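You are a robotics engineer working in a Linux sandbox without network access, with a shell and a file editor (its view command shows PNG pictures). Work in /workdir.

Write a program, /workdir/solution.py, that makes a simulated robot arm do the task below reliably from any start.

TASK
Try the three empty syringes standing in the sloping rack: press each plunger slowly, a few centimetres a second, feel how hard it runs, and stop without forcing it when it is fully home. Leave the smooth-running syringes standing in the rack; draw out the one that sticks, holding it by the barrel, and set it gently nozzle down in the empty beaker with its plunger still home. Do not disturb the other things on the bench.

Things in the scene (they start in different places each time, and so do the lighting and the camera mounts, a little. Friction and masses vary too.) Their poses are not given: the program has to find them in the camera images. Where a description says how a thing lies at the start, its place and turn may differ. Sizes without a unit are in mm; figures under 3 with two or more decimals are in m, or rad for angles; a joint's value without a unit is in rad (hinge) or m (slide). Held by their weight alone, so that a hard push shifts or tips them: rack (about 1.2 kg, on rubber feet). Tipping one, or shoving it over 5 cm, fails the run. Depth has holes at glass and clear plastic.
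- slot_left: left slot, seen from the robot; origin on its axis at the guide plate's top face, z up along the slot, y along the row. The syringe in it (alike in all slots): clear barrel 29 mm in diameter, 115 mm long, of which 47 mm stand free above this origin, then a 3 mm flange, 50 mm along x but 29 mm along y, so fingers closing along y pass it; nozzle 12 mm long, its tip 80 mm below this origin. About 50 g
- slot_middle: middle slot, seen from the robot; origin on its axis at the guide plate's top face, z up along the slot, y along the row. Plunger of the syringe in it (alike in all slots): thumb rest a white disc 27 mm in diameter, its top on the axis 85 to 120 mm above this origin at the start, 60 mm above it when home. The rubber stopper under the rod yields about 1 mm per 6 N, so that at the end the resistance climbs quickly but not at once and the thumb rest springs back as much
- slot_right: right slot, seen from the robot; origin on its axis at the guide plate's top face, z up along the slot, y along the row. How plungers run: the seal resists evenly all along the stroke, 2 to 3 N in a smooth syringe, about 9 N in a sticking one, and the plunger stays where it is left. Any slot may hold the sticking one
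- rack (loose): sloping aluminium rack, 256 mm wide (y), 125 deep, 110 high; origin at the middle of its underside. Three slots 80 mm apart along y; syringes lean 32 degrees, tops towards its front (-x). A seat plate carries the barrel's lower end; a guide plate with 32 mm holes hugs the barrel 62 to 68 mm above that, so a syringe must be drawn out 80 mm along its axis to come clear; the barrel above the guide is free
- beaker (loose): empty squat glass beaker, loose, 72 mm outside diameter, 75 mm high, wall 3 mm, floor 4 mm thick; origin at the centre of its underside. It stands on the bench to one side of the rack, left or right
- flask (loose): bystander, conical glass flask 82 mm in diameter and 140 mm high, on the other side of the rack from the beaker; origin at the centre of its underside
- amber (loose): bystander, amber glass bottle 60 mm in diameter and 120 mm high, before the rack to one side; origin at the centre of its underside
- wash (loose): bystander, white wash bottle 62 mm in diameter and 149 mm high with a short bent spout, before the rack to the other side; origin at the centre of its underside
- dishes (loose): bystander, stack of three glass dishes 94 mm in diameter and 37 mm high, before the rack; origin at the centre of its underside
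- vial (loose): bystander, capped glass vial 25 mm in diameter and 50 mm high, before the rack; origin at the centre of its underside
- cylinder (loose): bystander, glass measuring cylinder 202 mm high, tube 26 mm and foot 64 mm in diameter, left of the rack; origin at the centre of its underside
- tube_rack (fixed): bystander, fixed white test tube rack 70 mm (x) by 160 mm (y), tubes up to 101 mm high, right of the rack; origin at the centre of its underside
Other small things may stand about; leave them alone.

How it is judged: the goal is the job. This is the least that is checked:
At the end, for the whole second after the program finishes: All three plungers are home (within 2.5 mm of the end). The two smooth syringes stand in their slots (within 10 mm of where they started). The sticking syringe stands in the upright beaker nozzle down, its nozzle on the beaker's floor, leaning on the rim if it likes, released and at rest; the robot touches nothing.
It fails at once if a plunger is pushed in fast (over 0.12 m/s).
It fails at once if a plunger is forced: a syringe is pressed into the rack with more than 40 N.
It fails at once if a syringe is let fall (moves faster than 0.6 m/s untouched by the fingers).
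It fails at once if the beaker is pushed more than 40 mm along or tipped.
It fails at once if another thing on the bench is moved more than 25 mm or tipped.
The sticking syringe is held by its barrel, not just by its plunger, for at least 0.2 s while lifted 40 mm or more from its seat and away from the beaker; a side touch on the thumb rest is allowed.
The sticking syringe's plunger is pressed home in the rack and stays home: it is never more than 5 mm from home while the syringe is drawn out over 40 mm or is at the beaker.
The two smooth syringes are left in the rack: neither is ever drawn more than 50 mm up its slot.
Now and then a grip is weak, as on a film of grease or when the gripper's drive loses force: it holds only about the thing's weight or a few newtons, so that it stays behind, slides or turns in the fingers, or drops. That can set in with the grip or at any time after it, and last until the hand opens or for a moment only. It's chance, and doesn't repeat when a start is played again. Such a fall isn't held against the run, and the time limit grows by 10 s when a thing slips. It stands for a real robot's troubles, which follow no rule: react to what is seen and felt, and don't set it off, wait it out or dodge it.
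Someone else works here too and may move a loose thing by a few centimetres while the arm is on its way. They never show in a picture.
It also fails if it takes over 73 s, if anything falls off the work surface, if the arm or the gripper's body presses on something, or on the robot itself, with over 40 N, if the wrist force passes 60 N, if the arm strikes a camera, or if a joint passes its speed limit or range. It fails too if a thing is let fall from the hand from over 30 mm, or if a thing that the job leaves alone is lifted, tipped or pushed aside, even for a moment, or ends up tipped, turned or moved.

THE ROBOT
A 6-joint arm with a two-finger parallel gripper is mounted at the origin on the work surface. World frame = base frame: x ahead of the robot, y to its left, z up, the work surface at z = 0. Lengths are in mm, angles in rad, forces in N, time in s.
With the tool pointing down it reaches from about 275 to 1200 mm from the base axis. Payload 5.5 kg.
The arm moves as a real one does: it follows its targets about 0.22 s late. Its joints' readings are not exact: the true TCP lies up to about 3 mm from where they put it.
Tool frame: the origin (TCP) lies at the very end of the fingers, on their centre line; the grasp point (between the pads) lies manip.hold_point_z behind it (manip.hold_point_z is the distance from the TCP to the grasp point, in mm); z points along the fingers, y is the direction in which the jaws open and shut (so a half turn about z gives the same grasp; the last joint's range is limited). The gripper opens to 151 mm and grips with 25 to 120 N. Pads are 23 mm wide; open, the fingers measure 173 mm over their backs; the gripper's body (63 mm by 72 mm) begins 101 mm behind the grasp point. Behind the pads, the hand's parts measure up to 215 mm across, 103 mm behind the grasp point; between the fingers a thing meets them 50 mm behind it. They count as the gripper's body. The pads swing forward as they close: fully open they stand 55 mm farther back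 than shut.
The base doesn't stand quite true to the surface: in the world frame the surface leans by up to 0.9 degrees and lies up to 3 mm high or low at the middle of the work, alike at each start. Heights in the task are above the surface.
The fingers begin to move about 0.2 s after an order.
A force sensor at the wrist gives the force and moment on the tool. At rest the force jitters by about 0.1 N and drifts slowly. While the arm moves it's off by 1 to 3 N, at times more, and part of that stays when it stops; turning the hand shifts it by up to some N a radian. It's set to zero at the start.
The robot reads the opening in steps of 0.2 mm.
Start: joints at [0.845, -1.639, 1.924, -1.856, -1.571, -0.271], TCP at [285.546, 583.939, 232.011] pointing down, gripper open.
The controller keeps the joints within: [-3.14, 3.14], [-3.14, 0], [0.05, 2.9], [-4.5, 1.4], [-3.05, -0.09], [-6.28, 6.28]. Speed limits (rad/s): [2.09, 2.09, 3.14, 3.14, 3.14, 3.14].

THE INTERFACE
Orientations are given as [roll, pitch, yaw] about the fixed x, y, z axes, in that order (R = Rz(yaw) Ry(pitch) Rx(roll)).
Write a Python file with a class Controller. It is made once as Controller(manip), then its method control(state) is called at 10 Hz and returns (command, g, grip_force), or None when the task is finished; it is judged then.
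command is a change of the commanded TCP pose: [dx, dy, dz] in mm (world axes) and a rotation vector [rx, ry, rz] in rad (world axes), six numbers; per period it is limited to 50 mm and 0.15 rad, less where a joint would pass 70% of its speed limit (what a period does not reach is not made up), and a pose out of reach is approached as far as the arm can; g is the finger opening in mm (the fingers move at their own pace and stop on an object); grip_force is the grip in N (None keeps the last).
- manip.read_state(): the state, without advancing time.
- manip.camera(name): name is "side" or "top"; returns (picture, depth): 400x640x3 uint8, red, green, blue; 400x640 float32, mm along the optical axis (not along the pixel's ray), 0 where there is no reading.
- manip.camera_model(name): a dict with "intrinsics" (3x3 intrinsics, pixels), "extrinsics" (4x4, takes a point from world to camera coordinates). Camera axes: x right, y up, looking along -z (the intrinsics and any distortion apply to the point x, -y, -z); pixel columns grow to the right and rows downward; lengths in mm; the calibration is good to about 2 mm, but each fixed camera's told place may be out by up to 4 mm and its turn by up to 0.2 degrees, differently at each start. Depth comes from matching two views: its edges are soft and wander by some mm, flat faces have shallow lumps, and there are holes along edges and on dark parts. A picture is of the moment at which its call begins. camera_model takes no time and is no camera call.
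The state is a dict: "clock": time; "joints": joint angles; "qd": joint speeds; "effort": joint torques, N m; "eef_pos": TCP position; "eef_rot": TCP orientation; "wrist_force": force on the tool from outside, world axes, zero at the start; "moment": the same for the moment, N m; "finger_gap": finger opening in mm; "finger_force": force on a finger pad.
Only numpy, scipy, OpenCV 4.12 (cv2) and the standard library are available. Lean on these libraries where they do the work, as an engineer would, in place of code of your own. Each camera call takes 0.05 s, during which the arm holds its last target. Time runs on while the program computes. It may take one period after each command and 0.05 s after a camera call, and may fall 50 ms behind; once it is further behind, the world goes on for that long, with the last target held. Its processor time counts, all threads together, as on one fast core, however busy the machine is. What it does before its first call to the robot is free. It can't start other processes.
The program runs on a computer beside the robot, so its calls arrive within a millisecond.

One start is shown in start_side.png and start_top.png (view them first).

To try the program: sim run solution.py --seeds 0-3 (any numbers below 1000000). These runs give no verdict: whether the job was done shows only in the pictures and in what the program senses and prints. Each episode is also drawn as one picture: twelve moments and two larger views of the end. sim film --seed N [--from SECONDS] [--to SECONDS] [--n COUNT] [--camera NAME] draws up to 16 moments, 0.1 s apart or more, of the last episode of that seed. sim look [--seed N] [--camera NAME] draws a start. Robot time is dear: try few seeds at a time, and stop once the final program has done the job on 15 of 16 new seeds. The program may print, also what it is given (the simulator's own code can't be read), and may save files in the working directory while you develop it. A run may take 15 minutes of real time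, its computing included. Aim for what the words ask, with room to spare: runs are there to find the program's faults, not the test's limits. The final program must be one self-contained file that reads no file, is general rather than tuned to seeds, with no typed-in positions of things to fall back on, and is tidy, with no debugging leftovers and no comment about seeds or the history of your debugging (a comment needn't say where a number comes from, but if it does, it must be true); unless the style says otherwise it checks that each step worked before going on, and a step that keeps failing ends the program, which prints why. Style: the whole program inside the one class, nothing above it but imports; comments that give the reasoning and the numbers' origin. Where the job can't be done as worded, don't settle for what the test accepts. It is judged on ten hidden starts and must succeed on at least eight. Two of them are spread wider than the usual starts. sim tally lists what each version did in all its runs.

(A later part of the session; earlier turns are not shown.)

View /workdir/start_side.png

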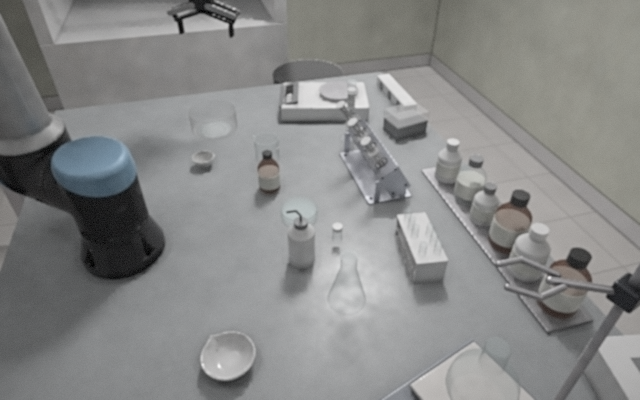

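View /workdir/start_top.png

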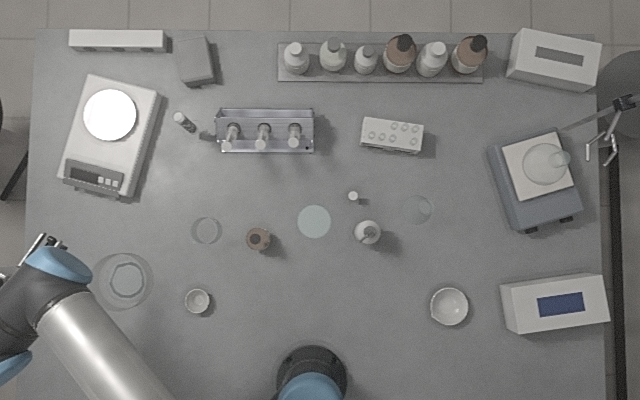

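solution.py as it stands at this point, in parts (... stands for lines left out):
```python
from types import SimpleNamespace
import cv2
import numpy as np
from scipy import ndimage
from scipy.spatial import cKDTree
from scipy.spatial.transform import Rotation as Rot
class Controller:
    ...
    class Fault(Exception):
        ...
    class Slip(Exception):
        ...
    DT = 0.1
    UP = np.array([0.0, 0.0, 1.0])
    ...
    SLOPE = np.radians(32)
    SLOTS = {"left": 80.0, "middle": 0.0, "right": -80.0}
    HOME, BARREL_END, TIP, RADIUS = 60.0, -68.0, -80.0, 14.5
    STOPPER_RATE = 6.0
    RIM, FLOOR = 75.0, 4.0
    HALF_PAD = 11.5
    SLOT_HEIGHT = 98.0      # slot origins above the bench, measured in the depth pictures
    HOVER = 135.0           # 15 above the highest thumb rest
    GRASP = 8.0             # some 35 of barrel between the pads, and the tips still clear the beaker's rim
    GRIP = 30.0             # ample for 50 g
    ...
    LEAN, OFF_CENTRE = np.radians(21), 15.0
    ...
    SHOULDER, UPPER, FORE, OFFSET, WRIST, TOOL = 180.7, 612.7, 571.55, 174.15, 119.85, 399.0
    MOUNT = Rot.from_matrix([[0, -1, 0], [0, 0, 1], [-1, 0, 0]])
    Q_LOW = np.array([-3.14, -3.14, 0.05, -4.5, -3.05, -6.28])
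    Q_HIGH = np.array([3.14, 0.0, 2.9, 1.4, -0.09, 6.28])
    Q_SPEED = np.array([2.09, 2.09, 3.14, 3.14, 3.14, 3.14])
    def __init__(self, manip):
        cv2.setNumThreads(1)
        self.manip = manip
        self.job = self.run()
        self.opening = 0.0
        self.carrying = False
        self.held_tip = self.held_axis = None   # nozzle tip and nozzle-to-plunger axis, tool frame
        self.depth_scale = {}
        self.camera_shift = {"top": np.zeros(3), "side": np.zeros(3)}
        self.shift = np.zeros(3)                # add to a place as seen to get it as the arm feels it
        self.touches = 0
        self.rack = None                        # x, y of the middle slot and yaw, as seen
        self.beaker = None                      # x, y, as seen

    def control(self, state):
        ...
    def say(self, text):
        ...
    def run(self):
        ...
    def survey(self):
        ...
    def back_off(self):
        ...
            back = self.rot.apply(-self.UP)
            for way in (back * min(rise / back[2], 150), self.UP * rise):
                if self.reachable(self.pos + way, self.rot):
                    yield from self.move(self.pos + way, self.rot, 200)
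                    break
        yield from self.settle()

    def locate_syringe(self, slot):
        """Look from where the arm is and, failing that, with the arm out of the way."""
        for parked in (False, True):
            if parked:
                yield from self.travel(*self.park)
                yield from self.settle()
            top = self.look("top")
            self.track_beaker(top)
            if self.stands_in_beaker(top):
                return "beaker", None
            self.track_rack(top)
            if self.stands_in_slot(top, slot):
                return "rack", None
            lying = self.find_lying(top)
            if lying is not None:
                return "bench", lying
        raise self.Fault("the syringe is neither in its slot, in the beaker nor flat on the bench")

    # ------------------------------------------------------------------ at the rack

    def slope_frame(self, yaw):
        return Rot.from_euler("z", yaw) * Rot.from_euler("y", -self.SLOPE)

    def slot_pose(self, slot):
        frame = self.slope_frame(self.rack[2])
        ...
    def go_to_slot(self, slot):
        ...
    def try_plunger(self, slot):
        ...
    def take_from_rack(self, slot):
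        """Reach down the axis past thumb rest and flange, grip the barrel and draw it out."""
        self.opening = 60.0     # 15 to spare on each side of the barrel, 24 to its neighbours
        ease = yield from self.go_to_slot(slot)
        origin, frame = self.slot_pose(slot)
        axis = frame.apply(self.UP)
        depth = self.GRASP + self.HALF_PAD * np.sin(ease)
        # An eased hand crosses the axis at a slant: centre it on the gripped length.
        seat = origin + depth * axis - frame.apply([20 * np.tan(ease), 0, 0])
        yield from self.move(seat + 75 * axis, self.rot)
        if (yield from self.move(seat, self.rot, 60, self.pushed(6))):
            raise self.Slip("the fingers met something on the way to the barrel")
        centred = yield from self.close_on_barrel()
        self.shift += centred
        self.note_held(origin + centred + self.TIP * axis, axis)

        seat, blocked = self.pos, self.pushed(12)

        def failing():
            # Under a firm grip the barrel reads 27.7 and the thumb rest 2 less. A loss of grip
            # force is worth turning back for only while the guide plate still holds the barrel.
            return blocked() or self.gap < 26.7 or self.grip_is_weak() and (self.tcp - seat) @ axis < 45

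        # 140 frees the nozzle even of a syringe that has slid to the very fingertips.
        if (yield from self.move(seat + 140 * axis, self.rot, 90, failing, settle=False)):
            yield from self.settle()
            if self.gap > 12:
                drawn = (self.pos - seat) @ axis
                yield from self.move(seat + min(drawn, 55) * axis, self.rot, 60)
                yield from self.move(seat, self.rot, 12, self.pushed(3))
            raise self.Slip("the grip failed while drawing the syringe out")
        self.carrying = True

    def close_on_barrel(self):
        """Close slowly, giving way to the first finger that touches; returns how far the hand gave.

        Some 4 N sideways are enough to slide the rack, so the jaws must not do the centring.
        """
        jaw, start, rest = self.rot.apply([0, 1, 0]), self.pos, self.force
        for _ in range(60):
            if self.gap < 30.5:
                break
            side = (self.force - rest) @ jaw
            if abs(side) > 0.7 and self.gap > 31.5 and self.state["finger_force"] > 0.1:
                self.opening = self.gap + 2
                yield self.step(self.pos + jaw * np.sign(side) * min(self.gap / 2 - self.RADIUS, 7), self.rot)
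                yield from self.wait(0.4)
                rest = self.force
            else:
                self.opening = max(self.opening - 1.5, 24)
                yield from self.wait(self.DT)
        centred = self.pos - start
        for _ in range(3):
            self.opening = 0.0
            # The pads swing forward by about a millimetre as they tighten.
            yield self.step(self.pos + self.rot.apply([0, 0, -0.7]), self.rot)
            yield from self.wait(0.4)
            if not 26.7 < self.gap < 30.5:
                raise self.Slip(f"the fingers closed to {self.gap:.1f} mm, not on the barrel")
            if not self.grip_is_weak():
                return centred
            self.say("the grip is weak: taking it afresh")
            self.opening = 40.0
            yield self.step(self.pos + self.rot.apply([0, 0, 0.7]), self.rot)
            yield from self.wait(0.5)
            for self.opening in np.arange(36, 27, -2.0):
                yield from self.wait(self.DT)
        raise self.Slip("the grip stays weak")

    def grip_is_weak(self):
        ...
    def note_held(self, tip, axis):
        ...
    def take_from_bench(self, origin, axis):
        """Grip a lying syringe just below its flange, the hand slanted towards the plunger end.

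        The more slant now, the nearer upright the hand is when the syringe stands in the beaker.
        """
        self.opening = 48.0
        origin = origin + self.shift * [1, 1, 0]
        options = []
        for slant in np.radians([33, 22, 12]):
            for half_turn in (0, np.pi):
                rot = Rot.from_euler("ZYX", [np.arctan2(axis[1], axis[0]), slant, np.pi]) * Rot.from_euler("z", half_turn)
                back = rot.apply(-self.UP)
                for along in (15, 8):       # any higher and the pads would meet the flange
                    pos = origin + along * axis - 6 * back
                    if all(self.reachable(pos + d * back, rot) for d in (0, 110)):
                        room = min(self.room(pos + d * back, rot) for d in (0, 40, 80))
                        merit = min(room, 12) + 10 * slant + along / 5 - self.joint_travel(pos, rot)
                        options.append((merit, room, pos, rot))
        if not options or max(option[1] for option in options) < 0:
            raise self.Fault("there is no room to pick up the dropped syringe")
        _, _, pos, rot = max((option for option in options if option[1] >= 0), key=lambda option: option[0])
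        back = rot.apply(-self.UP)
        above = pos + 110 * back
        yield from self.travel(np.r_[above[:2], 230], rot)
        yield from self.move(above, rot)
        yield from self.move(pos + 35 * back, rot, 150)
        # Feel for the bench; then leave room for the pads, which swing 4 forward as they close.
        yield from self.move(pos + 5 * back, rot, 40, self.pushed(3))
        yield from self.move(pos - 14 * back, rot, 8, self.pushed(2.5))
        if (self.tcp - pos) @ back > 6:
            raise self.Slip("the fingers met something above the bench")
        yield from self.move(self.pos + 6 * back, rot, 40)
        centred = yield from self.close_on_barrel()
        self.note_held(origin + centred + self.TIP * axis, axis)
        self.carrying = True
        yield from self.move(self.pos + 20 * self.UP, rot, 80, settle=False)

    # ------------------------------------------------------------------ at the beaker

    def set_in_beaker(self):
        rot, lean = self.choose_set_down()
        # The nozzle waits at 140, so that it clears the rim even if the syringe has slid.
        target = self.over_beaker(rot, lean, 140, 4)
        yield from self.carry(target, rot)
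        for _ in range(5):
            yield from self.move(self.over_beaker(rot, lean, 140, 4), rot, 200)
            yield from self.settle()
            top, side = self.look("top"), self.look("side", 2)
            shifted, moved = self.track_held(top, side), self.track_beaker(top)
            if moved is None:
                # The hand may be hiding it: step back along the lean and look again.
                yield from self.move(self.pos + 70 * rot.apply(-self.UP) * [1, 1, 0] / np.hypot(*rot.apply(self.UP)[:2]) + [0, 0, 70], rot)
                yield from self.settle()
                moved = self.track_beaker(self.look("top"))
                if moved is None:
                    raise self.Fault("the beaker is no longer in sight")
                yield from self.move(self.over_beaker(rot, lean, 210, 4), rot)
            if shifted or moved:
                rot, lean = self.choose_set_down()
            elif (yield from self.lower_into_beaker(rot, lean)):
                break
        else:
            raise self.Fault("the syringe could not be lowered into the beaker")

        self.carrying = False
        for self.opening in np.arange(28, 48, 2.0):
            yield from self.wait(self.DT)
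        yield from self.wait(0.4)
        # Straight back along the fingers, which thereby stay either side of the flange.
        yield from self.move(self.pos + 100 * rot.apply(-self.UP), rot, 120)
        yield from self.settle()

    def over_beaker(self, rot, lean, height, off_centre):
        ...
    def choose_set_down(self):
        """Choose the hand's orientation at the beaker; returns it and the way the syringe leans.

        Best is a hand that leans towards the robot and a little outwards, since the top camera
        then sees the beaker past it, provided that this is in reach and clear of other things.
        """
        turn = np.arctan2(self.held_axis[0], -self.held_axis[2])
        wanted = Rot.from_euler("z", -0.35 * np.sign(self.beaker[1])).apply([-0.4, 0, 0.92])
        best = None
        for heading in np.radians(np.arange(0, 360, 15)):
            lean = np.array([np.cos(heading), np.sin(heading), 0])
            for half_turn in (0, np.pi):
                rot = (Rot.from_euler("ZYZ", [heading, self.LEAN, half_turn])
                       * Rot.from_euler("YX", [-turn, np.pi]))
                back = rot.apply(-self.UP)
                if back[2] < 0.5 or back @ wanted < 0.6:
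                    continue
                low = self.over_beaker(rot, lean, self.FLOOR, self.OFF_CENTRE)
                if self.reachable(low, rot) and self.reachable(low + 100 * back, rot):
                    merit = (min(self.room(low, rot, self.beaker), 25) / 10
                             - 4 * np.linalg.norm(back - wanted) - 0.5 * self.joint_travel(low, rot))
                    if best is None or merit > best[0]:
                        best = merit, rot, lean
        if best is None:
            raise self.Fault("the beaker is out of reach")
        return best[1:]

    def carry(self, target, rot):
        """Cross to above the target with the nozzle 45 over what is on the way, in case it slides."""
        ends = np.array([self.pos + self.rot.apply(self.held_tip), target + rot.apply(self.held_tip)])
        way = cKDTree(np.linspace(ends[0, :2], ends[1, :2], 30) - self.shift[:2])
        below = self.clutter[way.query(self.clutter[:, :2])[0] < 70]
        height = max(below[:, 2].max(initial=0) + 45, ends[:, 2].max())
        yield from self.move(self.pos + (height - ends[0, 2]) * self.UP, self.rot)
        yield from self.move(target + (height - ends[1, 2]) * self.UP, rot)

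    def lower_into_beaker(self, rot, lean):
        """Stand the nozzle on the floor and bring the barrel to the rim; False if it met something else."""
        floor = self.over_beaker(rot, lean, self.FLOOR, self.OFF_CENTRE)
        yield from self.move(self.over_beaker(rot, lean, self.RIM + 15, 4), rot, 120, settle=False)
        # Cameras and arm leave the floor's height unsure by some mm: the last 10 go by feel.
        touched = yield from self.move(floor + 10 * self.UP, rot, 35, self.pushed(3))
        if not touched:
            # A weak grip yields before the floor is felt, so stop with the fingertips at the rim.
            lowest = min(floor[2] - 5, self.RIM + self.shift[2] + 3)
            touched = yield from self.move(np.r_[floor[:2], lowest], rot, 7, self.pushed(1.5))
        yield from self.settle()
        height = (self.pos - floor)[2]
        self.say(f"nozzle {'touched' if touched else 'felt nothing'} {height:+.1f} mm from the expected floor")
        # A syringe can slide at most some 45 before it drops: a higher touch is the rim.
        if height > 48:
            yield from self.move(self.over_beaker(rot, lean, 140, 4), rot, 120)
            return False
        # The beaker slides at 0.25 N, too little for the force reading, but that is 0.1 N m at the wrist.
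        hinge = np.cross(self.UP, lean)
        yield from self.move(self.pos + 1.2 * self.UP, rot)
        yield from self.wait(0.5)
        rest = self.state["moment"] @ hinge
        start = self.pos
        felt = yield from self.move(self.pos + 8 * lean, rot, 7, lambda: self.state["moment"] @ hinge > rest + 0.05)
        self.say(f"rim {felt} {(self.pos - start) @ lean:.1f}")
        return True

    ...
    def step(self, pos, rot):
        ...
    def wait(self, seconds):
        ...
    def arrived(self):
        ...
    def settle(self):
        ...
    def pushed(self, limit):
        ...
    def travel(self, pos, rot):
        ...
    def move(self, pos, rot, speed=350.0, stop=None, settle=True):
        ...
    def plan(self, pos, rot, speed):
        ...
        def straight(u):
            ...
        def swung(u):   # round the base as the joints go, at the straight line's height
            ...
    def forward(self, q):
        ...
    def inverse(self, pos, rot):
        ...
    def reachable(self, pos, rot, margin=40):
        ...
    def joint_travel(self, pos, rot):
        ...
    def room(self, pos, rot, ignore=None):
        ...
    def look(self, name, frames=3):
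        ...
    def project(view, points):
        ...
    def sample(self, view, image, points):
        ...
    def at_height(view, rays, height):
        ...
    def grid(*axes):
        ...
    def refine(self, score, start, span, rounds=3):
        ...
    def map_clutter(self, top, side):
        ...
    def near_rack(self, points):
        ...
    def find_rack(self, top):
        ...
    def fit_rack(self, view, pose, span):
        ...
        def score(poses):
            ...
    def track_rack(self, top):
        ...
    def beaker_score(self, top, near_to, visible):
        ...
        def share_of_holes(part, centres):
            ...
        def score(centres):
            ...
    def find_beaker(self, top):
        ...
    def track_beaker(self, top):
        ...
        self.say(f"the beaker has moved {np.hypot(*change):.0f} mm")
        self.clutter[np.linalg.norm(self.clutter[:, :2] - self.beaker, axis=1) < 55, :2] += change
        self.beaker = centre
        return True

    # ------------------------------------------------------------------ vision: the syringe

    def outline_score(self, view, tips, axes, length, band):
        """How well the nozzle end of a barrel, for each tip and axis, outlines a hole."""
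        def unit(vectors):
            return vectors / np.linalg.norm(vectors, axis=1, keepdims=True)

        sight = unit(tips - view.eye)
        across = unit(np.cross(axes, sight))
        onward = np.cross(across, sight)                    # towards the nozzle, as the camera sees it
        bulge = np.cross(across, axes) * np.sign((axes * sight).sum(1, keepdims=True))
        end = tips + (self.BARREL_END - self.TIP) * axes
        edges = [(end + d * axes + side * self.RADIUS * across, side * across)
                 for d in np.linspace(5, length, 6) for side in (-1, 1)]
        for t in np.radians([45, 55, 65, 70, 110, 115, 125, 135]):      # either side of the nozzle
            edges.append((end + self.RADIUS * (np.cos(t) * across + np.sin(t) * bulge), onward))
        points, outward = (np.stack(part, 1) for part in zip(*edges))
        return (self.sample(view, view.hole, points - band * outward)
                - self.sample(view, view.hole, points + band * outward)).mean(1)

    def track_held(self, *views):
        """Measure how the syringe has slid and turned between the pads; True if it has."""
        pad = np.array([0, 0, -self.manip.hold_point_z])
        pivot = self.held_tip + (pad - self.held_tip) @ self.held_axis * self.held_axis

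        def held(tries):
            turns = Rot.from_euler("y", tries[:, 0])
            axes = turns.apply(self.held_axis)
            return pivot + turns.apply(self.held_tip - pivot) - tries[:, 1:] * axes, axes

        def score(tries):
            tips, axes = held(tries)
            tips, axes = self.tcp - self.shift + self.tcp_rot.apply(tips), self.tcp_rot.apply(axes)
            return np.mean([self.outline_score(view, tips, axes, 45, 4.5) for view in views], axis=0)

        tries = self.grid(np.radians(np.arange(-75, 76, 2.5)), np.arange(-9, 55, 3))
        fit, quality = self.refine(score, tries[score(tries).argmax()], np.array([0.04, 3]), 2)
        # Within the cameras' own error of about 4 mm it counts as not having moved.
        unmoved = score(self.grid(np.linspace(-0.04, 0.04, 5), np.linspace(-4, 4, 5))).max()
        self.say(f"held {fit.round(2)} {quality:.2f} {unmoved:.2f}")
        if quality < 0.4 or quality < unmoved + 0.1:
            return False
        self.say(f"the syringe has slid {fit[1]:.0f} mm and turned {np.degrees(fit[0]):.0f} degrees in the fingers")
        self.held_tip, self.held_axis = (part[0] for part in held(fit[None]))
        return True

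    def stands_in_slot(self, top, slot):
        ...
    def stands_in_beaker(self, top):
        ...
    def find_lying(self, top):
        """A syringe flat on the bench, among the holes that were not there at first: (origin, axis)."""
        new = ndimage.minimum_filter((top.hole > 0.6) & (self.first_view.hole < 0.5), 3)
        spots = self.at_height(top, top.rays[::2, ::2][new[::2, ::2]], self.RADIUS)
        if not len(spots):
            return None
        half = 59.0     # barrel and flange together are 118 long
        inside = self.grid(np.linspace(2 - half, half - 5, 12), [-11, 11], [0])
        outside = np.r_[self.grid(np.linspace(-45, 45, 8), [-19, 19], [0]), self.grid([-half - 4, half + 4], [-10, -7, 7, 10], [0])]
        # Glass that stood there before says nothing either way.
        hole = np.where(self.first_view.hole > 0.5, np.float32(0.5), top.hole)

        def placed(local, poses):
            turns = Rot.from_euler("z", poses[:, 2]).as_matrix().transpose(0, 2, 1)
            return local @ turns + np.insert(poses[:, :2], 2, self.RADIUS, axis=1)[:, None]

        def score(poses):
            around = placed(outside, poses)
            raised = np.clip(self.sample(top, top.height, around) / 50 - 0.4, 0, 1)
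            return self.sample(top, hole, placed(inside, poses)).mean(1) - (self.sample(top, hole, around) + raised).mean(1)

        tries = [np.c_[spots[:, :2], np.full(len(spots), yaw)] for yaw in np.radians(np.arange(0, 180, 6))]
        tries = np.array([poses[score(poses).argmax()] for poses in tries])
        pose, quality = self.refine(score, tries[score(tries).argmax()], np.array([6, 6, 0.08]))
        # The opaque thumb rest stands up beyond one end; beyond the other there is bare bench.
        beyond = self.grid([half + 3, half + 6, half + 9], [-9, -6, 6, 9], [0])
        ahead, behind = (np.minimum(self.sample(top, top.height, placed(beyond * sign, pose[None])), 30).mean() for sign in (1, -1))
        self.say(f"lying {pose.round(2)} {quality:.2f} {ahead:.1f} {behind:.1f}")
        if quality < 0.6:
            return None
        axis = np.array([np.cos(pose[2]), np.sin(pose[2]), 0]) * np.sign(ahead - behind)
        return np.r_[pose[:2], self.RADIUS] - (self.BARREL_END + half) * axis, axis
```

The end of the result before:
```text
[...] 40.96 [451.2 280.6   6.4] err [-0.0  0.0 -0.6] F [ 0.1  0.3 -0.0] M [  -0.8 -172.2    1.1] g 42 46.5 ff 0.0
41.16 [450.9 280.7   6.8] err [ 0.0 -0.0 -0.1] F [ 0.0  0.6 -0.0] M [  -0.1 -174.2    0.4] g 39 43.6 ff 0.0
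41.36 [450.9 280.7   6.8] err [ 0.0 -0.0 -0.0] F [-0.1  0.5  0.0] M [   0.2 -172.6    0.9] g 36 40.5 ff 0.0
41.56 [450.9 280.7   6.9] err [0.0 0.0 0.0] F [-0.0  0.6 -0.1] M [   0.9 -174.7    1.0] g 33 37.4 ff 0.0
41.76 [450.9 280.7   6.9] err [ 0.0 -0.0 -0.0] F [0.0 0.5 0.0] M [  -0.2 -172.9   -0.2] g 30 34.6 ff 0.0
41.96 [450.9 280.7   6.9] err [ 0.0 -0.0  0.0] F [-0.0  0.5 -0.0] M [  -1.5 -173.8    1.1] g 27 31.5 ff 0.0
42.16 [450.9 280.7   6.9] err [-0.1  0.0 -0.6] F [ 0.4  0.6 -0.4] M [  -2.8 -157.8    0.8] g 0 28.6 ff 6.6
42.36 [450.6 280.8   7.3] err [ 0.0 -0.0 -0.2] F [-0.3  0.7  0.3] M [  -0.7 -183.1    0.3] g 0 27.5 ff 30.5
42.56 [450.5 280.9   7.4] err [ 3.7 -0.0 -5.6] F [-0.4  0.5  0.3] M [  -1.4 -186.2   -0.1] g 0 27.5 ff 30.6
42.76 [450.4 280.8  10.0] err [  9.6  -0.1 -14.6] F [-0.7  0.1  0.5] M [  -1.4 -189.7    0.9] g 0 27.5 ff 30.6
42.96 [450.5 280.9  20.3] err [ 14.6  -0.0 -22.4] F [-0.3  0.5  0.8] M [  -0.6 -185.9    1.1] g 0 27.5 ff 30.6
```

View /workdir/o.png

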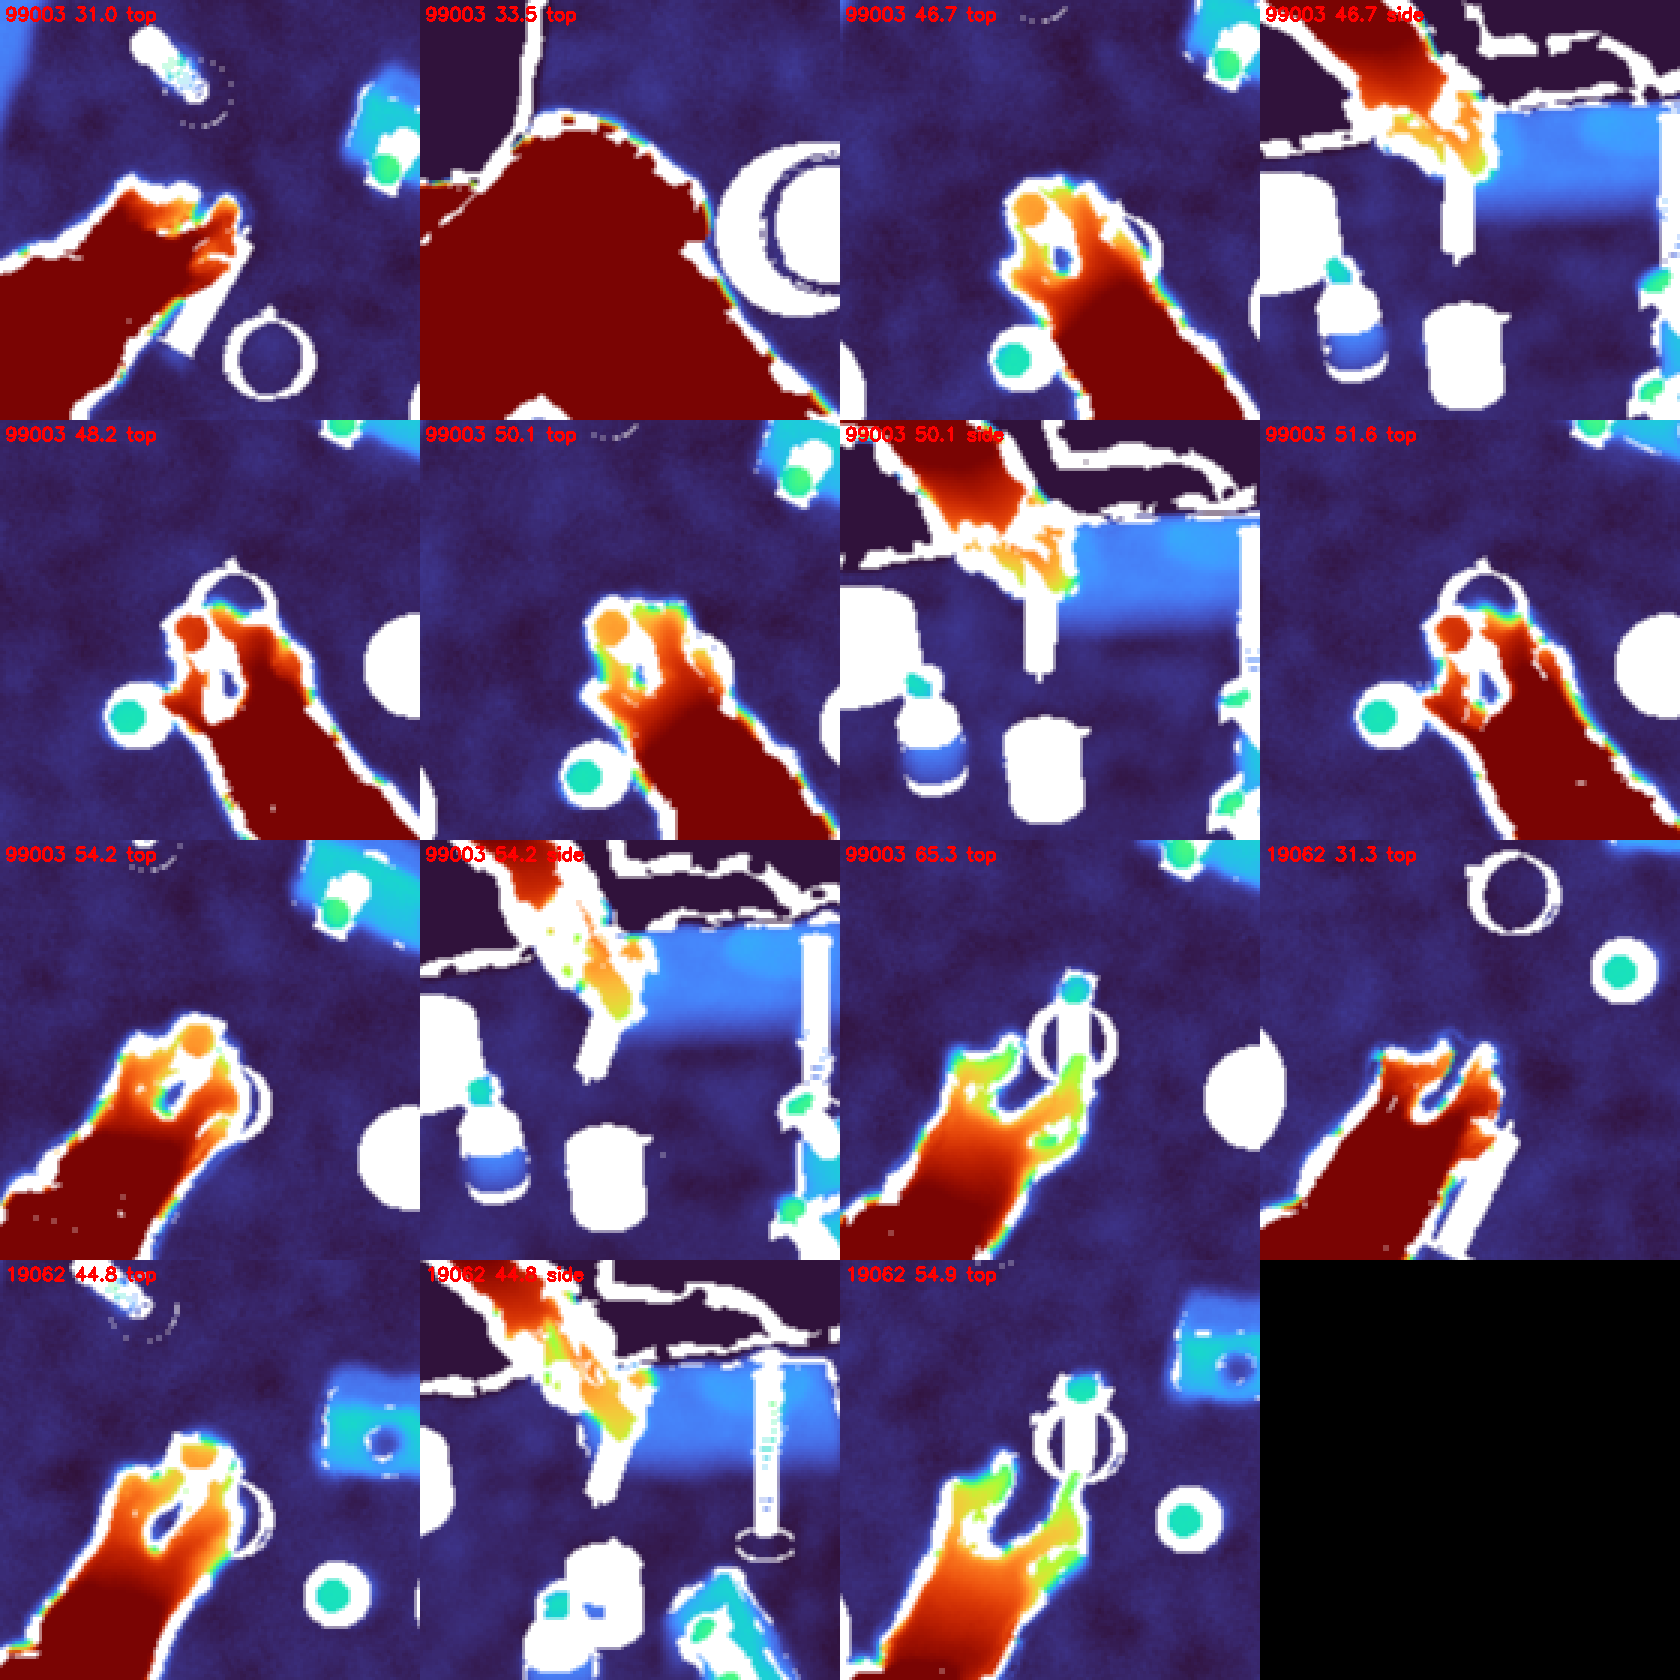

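```bash
cd /workdir; python3 - <<'E'
s=open('solution.py').read()
def rep(a,b):
    global s
    assert s.count(a)==1,a
    s=s.replace(a,b)
def between(a,b,new):
    global s
    i=s.index(a);j=s.index(b,i);s=s[:i]+new+s[j:]
between('    def locate_syringe','    # ------------------------------------------------------------------ at the rack','''    def locate_syringe(self, slot):
        """Look from where the arm is and, failing that, with the arm out of the way."""
        for parked in (False, True):
            if parked:
                yield from self.travel(*self.park)
                yield from self.settle()
            top = self.look("top")
            self.track_beaker(top)
            if self.stands_in_beaker(top):
                return "beaker", None
            if self.track_rack(top) is not None and self.stands_in_slot(top, slot):
                return "rack", None
        lying = self.find_lying(top)
        if lying is None:
            raise self.Fault("the syringe is neither in its slot, in the beaker nor flat on the bench")
        return "bench", lying

''')
rep('''        # Feel for the bench; then leave room for the pads, which swing 4 forward as they close.
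        yield from self.move(pos + 5 * back, rot, 40, self.pushed(3))
        yield from self.move(pos - 14 * back, rot, 8, self.pushed(2.5))
        if (self.tcp - pos) @ back > 6:
            raise self.Slip("the fingers met something above the bench")
''','''        if (yield from self.move(pos + 10 * back, rot, 40, self.pushed(3))) or (
                yield from self.move(pos - 1 * back, rot, 12, self.pushed(3))):
            raise self.Slip("the fingers met something above the bench")
        # Feel for the bench, slowly as it is stiff; then leave room for the pads' swing as they close.
        yield from self.move(pos - 13 * back, rot, 3.5, self.pushed(2))
''')
rep("if not 26.7 < self.gap < 30.5:","if not 25 < self.gap < 30.5:")
rep("seat, blocked = self.pos, self.pushed(12)","seat, on_barrel, blocked = self.pos, self.gap, self.pushed(12)")
between("            # Under a firm grip the barrel","        # 140 frees",'''            # The gap narrows once the pads have slid off the barrel. A loss of grip force is
            # worth turning back for only while the guide plate still holds the barrel.
            return blocked() or self.gap < on_barrel - 1.2 or self.grip_is_weak() and (self.tcp - seat) @ axis < 45

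''')
between("    def set_in_beaker","        self.carrying = False\n        for self.opening",'''    def set_in_beaker(self):
        rot, lean = self.choose_set_down()
        aside = 35.0
        for _ in range(6):
            yield from self.carry_to_beaker(rot, aside)
            top, side = self.look("top"), self.look("side", 2)
            shifted, moved = self.track_held(top, side), self.track_beaker(top)
            if moved is None:
                aside += 45     # the hand may be hiding it
                if aside > 130:
                    raise self.Fault("the beaker is no longer in sight")
            elif shifted or moved:
                rot, lean = self.choose_set_down()
            elif (yield from self.lower_into_beaker(rot, lean)):
                break
        else:
            raise self.Fault("the syringe could not be lowered into the beaker")

''')
between("    def carry(self","    def lower_into",'''    def carry_to_beaker(self, rot, aside):
        """Bring the hand to a stop this far aside of the beaker, where the top camera sees past it.

        The nozzle stays 45 over whatever is below it, in case the syringe slides.
        """
        back = rot.apply(-self.UP)[:2]
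        goal = np.r_[self.beaker + self.shift[:2] + aside * back / np.linalg.norm(back), 0]
        now, then = self.pos + self.rot.apply(self.held_tip), goal + rot.apply(self.held_tip)
        final = self.clear_height(then, np.r_[self.beaker, 0], 25)
        crossing = max(self.clear_height(now, then, 60), final)
        if now[2] < crossing - 10:
            yield from self.move(self.pos + (crossing - now[2]) * self.UP, self.rot)
        yield from self.move(goal + (crossing - then[2]) * self.UP, rot)
        if final < crossing:
            yield from self.move(goal + (final - then[2]) * self.UP, rot, 200)
        yield from self.settle()

    def clear_height(self, start, end, width):
        way = cKDTree(np.linspace(start[:2], end[:2], 40))
        below = self.clutter[way.query(self.clutter[:, :2], distance_upper_bound=width)[0] < width]
        # At 140 the side camera sees the nozzle apart from the beaker.
        return max(below[:, 2].max(initial=0) + 45, 140)

''')
rep('''        yield from self.move(self.over_beaker(rot, lean, self.RIM + 15, 4), rot, 120, settle=False)
''','''        # The barrel's end passes the rim in the middle, where it has most room.
        entry = self.over_beaker(rot, lean, self.RIM + 15, 4)
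        if np.linalg.norm((entry - self.pos)[:2]) > 15:
            yield from self.move(np.r_[entry[:2], self.pos[2]], rot, 150)
        yield from self.move(entry, rot, 120)
''')
rep("min(self.room(low, rot, self.beaker), 25) / 10","min(self.room(low, rot, self.beaker), 20) / 10")
between("        def score(tries):\n            tips, axes = held(tries)","        self.say(f\"the syringe has slid",'''        def score(tries, errors=np.zeros((1, 3))):
            """The mean over the views, each allowed whichever of the errors suits it best."""
            tips, axes = held(tries)
            tips = (self.tcp - self.shift + self.tcp_rot.apply(tips) + errors[:, None]).reshape(-1, 3)
            axes = np.tile(self.tcp_rot.apply(axes), (len(errors), 1))
            return np.mean([self.outline_score(view, tips, axes).reshape(len(errors), -1).max(0) for view in views], 0)

        tries = self.grid(np.radians(np.arange(-75, 76, 2.5)), np.arange(-9, 55, 3))
        fit = self.refine(score, tries[score(tries).argmax()], np.array([0.04, 3]), 2)[0]
        # Believe it only if it explains more than the cameras' own error of a few mm does.
        quality, unmoved = score(np.array([fit, [0, 0]]), self.grid(*[[-3, 0, 3]] * 3))
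        self.say(f"held {fit.round(2)} {quality:.2f} {unmoved:.2f}")
        if quality < 0.4 or quality < unmoved + 0.1:
            return False
''')
rep("def outline_score(self, view, tips, axes, length, band):","def outline_score(self, view, tips, axes):")
rep("np.linspace(5, length, 6)","np.linspace(5, 45, 6)")
rep("points - band * outward","points - 4.5 * outward");rep("points + band * outward","points + 4.5 * outward")
between("        # The opaque thumb rest stands up","        self.say(f\"lying",'''        # Beyond one end the opaque thumb rest stands up; beyond the other the clear nozzle leaves a hole.
        disc, nozzle = self.grid([half + 3, half + 6, half + 9], [-9, -6, 6, 9], [0]), self.grid([half + 5, half + 8], [0], [0])
        ahead, behind = (np.clip(self.sample(top, top.height, placed(disc * sign, pose[None])), 0, 25).mean()
                         - 15 * self.sample(top, hole, placed(nozzle * sign, pose[None])).mean() for sign in (1, -1))
''')
open('solution.py','w').write(s)
E
sed -i 's/def carry(s,target,rot)/def carry_to_beaker(s,rot,aside)/; s/super().carry(target,rot)/super().carry_to_beaker(rot,aside)/' inj.txt
cat solution.py tail.txt > dev.py; sim run dev.py --seeds 20-27 | grep -v "rack score\|thumb pix\|peaks.*'wrist_N': 1[0-9]\.\|picture"
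```

```text
seed 20: ran (42.82 s, 0.17 s of it while the program computed)
  printed:
    /workdir/logs/33213.pkl
    [  8.2 s] left plunger runs at 8.8 N and is home (-3.1 mm from where expected)
    [ 13.7 s] middle plunger runs at 1.9 N and is home (+1.3 mm from where expected)
    [ 19.2 s] right plunger runs at 2.7 N and is home (+0.7 mm from where expected)
    [ 19.2 s] the left syringe sticks
    [ 31.6 s] held [-0.04  1.  ] 0.58 0.59
    [ 31.6 s] beaker score 0.67 [ 0.2 -0.2]
    [ 36.8 s] nozzle touched +0.6 mm from the expected floor
    [ 38.5 s] rim True 5.3
    [ 41.4 s] beaker score 0.38 [-0.2  0.2]
    [ 41.4 s] the syringe is seen: beaker
seed 21: ran (47.65 s, 0.35 s of it while the program computed)
  printed:
    /workdir/logs/6926.pkl
    [  8.1 s] left plunger runs at 1.9 N and is home (+2.0 mm from where expected)
    [ 13.8 s] middle plunger runs at 8.9 N and is home (-1.5 mm from where expected)
    [ 19.1 s] right plunger runs at 2.6 N and is home (+0.9 mm from where expected)
    [ 19.1 s] the middle syringe sticks
    [ 32.1 s] held [-0.12 -2.35] 0.65 0.47
    [ 32.1 s] the syringe has slid -2 mm and turned -7 degrees in the fingers
    [ 32.1 s] beaker score 0.61 [ 0.2 -1.2]
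    [ 33.4 s] held [0.   0.05] 0.62 0.61
    [ 33.4 s] beaker score 0.63 [ 0.9 -1.2]
    [ 38.1 s] nozzle touched +3.3 mm from the expected floor
    [ 40.0 s] rim True 6.6
    [ 43.0 s] beaker score 0.37 [-0.2  0. ]
    [ 46.2 s] beaker score 0.37 [-0.5 -0.2]
    [ 46.2 s] the syringe is seen: beaker
seed 22: ran (41.25 s, 0.15 s of it while the program computed)
  printed:
    /workdir/logs/93684.pkl
    [  8.3 s] left plunger runs at 3.0 N and is home (-2.3 mm from where expected)
    [ 13.9 s] middle plunger runs at 2.1 N and is home (+0.3 mm from where expected)
    [ 19.6 s] right plunger runs at 8.9 N and is home (-1.0 mm from where expected)
    [ 19.6 s] the right syringe sticks
    [ 30.9 s] held [-0.04 -0.35] 0.73 0.73
    [ 30.9 s] beaker score 0.59 [0.2 0.7]
    [ 35.7 s] nozzle touched +2.4 mm from the expected floor
    [ 36.9 s] rim True 1.9
    [ 39.8 s] beaker score 0.38 [-0.2  0. ]
    [ 39.8 s] the syringe is seen: beaker
seed 23: ran (42.35 s, 0.05 s of it while the program computed)
  printed:
    /workdir/logs/40213.pkl
    [  7.6 s] left plunger runs at 1.9 N and is home (-0.2 mm from where expected)
    [ 13.2 s] middle plunger runs at 2.7 N and is home (-0.0 mm from where expected)
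    [ 18.9 s] right plunger runs at 9.0 N and is home (-1.0 mm from where expected)
    [ 18.9 s] the right syringe sticks
    [ 31.2 s] held [-0.01  1.  ] 0.73 0.72
    [ 31.2 s] beaker score 0.62 [ 0.2 -0.5]
    [ 36.3 s] nozzle touched +1.0 mm from the expected floor
    [ 38.0 s] rim True 5.3
    [ 40.9 s] beaker score 0.36 [0. 0.]
    [ 40.9 s] the syringe is seen: beaker
seed 24: ran (42.37 s, 0.07 s of it while the program computed)
  printed:
    /workdir/logs/14604.pkl
    [  8.6 s] left plunger runs at 2.7 N and is home (-0.6 mm from where expected)
    [ 14.2 s] middle plunger runs at 8.8 N and is home (-0.8 mm from where expected)
    [ 19.7 s] right plunger runs at 1.9 N and is home (+0.3 mm from where expected)
    [ 19.7 s] the middle syringe sticks
    [ 31.4 s] held [-0.03 -3.  ] 0.82 0.84
    [ 31.4 s] beaker score 0.59 [0.9 0.5]
    [ 36.6 s] nozzle touched -0.2 mm from the expected floor
    [ 38.0 s] rim True 3.3
    [ 40.9 s] beaker score 0.37 [ 0.2 -0.5]
    [ 40.9 s] the syringe is seen: beaker
seed 25: ran (44.13 s, 0.12 s of it while the program computed)
  printed:
    /workdir/logs/34146.pkl
    [  8.6 s] left plunger runs at 8.9 N and is home (-4.9 mm from where expected)
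    [ 13.9 s] middle plunger runs at 2.0 N and is home (+1.7 mm from where expected)
    [ 19.3 s] right plunger runs at 2.8 N and is home (+1.3 mm from where expected)
    [ 19.3 s] the left syringe sticks
    [ 32.9 s] held [-0.03  2.  ] 0.80 0.80
    [ 32.9 s] beaker score 0.60 [0.5 0.7]
    [ 38.0 s] nozzle touched +1.2 mm from the expected floor
    [ 39.8 s] rim True 5.9
    [ 42.7 s] beaker score 0.43 [-0.9 -0.5]
    [ 42.7 s] the syringe is seen: beaker
seed 26: ran (43.14 s, 0.14 s of it while the program computed)
  printed:
    /workdir/logs/39873.pkl
    [  8.9 s] left plunger runs at 2.0 N and is home (-2.0 mm from where expected)
    [ 14.5 s] middle plunger runs at 3.0 N and is home (+0.4 mm from where expected)
    [ 20.3 s] right plunger runs at 8.5 N and is home (-1.6 mm from where expected)
    [ 20.3 s] the right syringe sticks
    [ 32.5 s] held [ 0.03 -0.35] 0.80 0.80
    [ 32.5 s] beaker score 0.61 [ 0.2 -0.9]
    [ 37.5 s] nozzle touched +1.8 mm from the expected floor
    [ 38.8 s] rim True 2.6
    [ 41.7 s] beaker score 0.43 [-0.7 -0.2]
    [ 41.7 s] the syringe is seen: beaker
seed 27: ran (52.03 s, 0.33 s of it while the program computed)
  printed:
    /workdir/logs/30201.pkl
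    [  8.0 s] left plunger runs at 8.9 N and is home (-0.5 mm from where expected)
    [ 13.5 s] middle plunger runs at 2.5 N and is home (+0.8 mm from where expected)
    [ 18.8 s] right plunger runs at 2.0 N and is home (+0.9 mm from where expected)
    [ 18.8 s] the left syringe sticks
    [ 32.4 s] held [-0.15  6.  ] 0.77 0.38
    [ 32.4 s] the syringe has slid 6 mm and turned -9 degrees in the fingers
    [ 32.4 s] beaker score 0.58 [0.2 0.9]
    [ 34.4 s] held [-0.01  4.  ] 0.67 0.67
    [ 34.4 s] beaker score 0.59 [0.  0.5]
    [ 40.0 s] nozzle touched -3.0 mm from the expected floor
    [ 41.9 s] rim True 6.5
    [ 44.8 s] beaker score 0.41 [-0.5 -0.7]
    [ 50.6 s] beaker score 0.41 [-0.5 -0.7]
    [ 50.6 s] the syringe is seen: beaker
8 run
```

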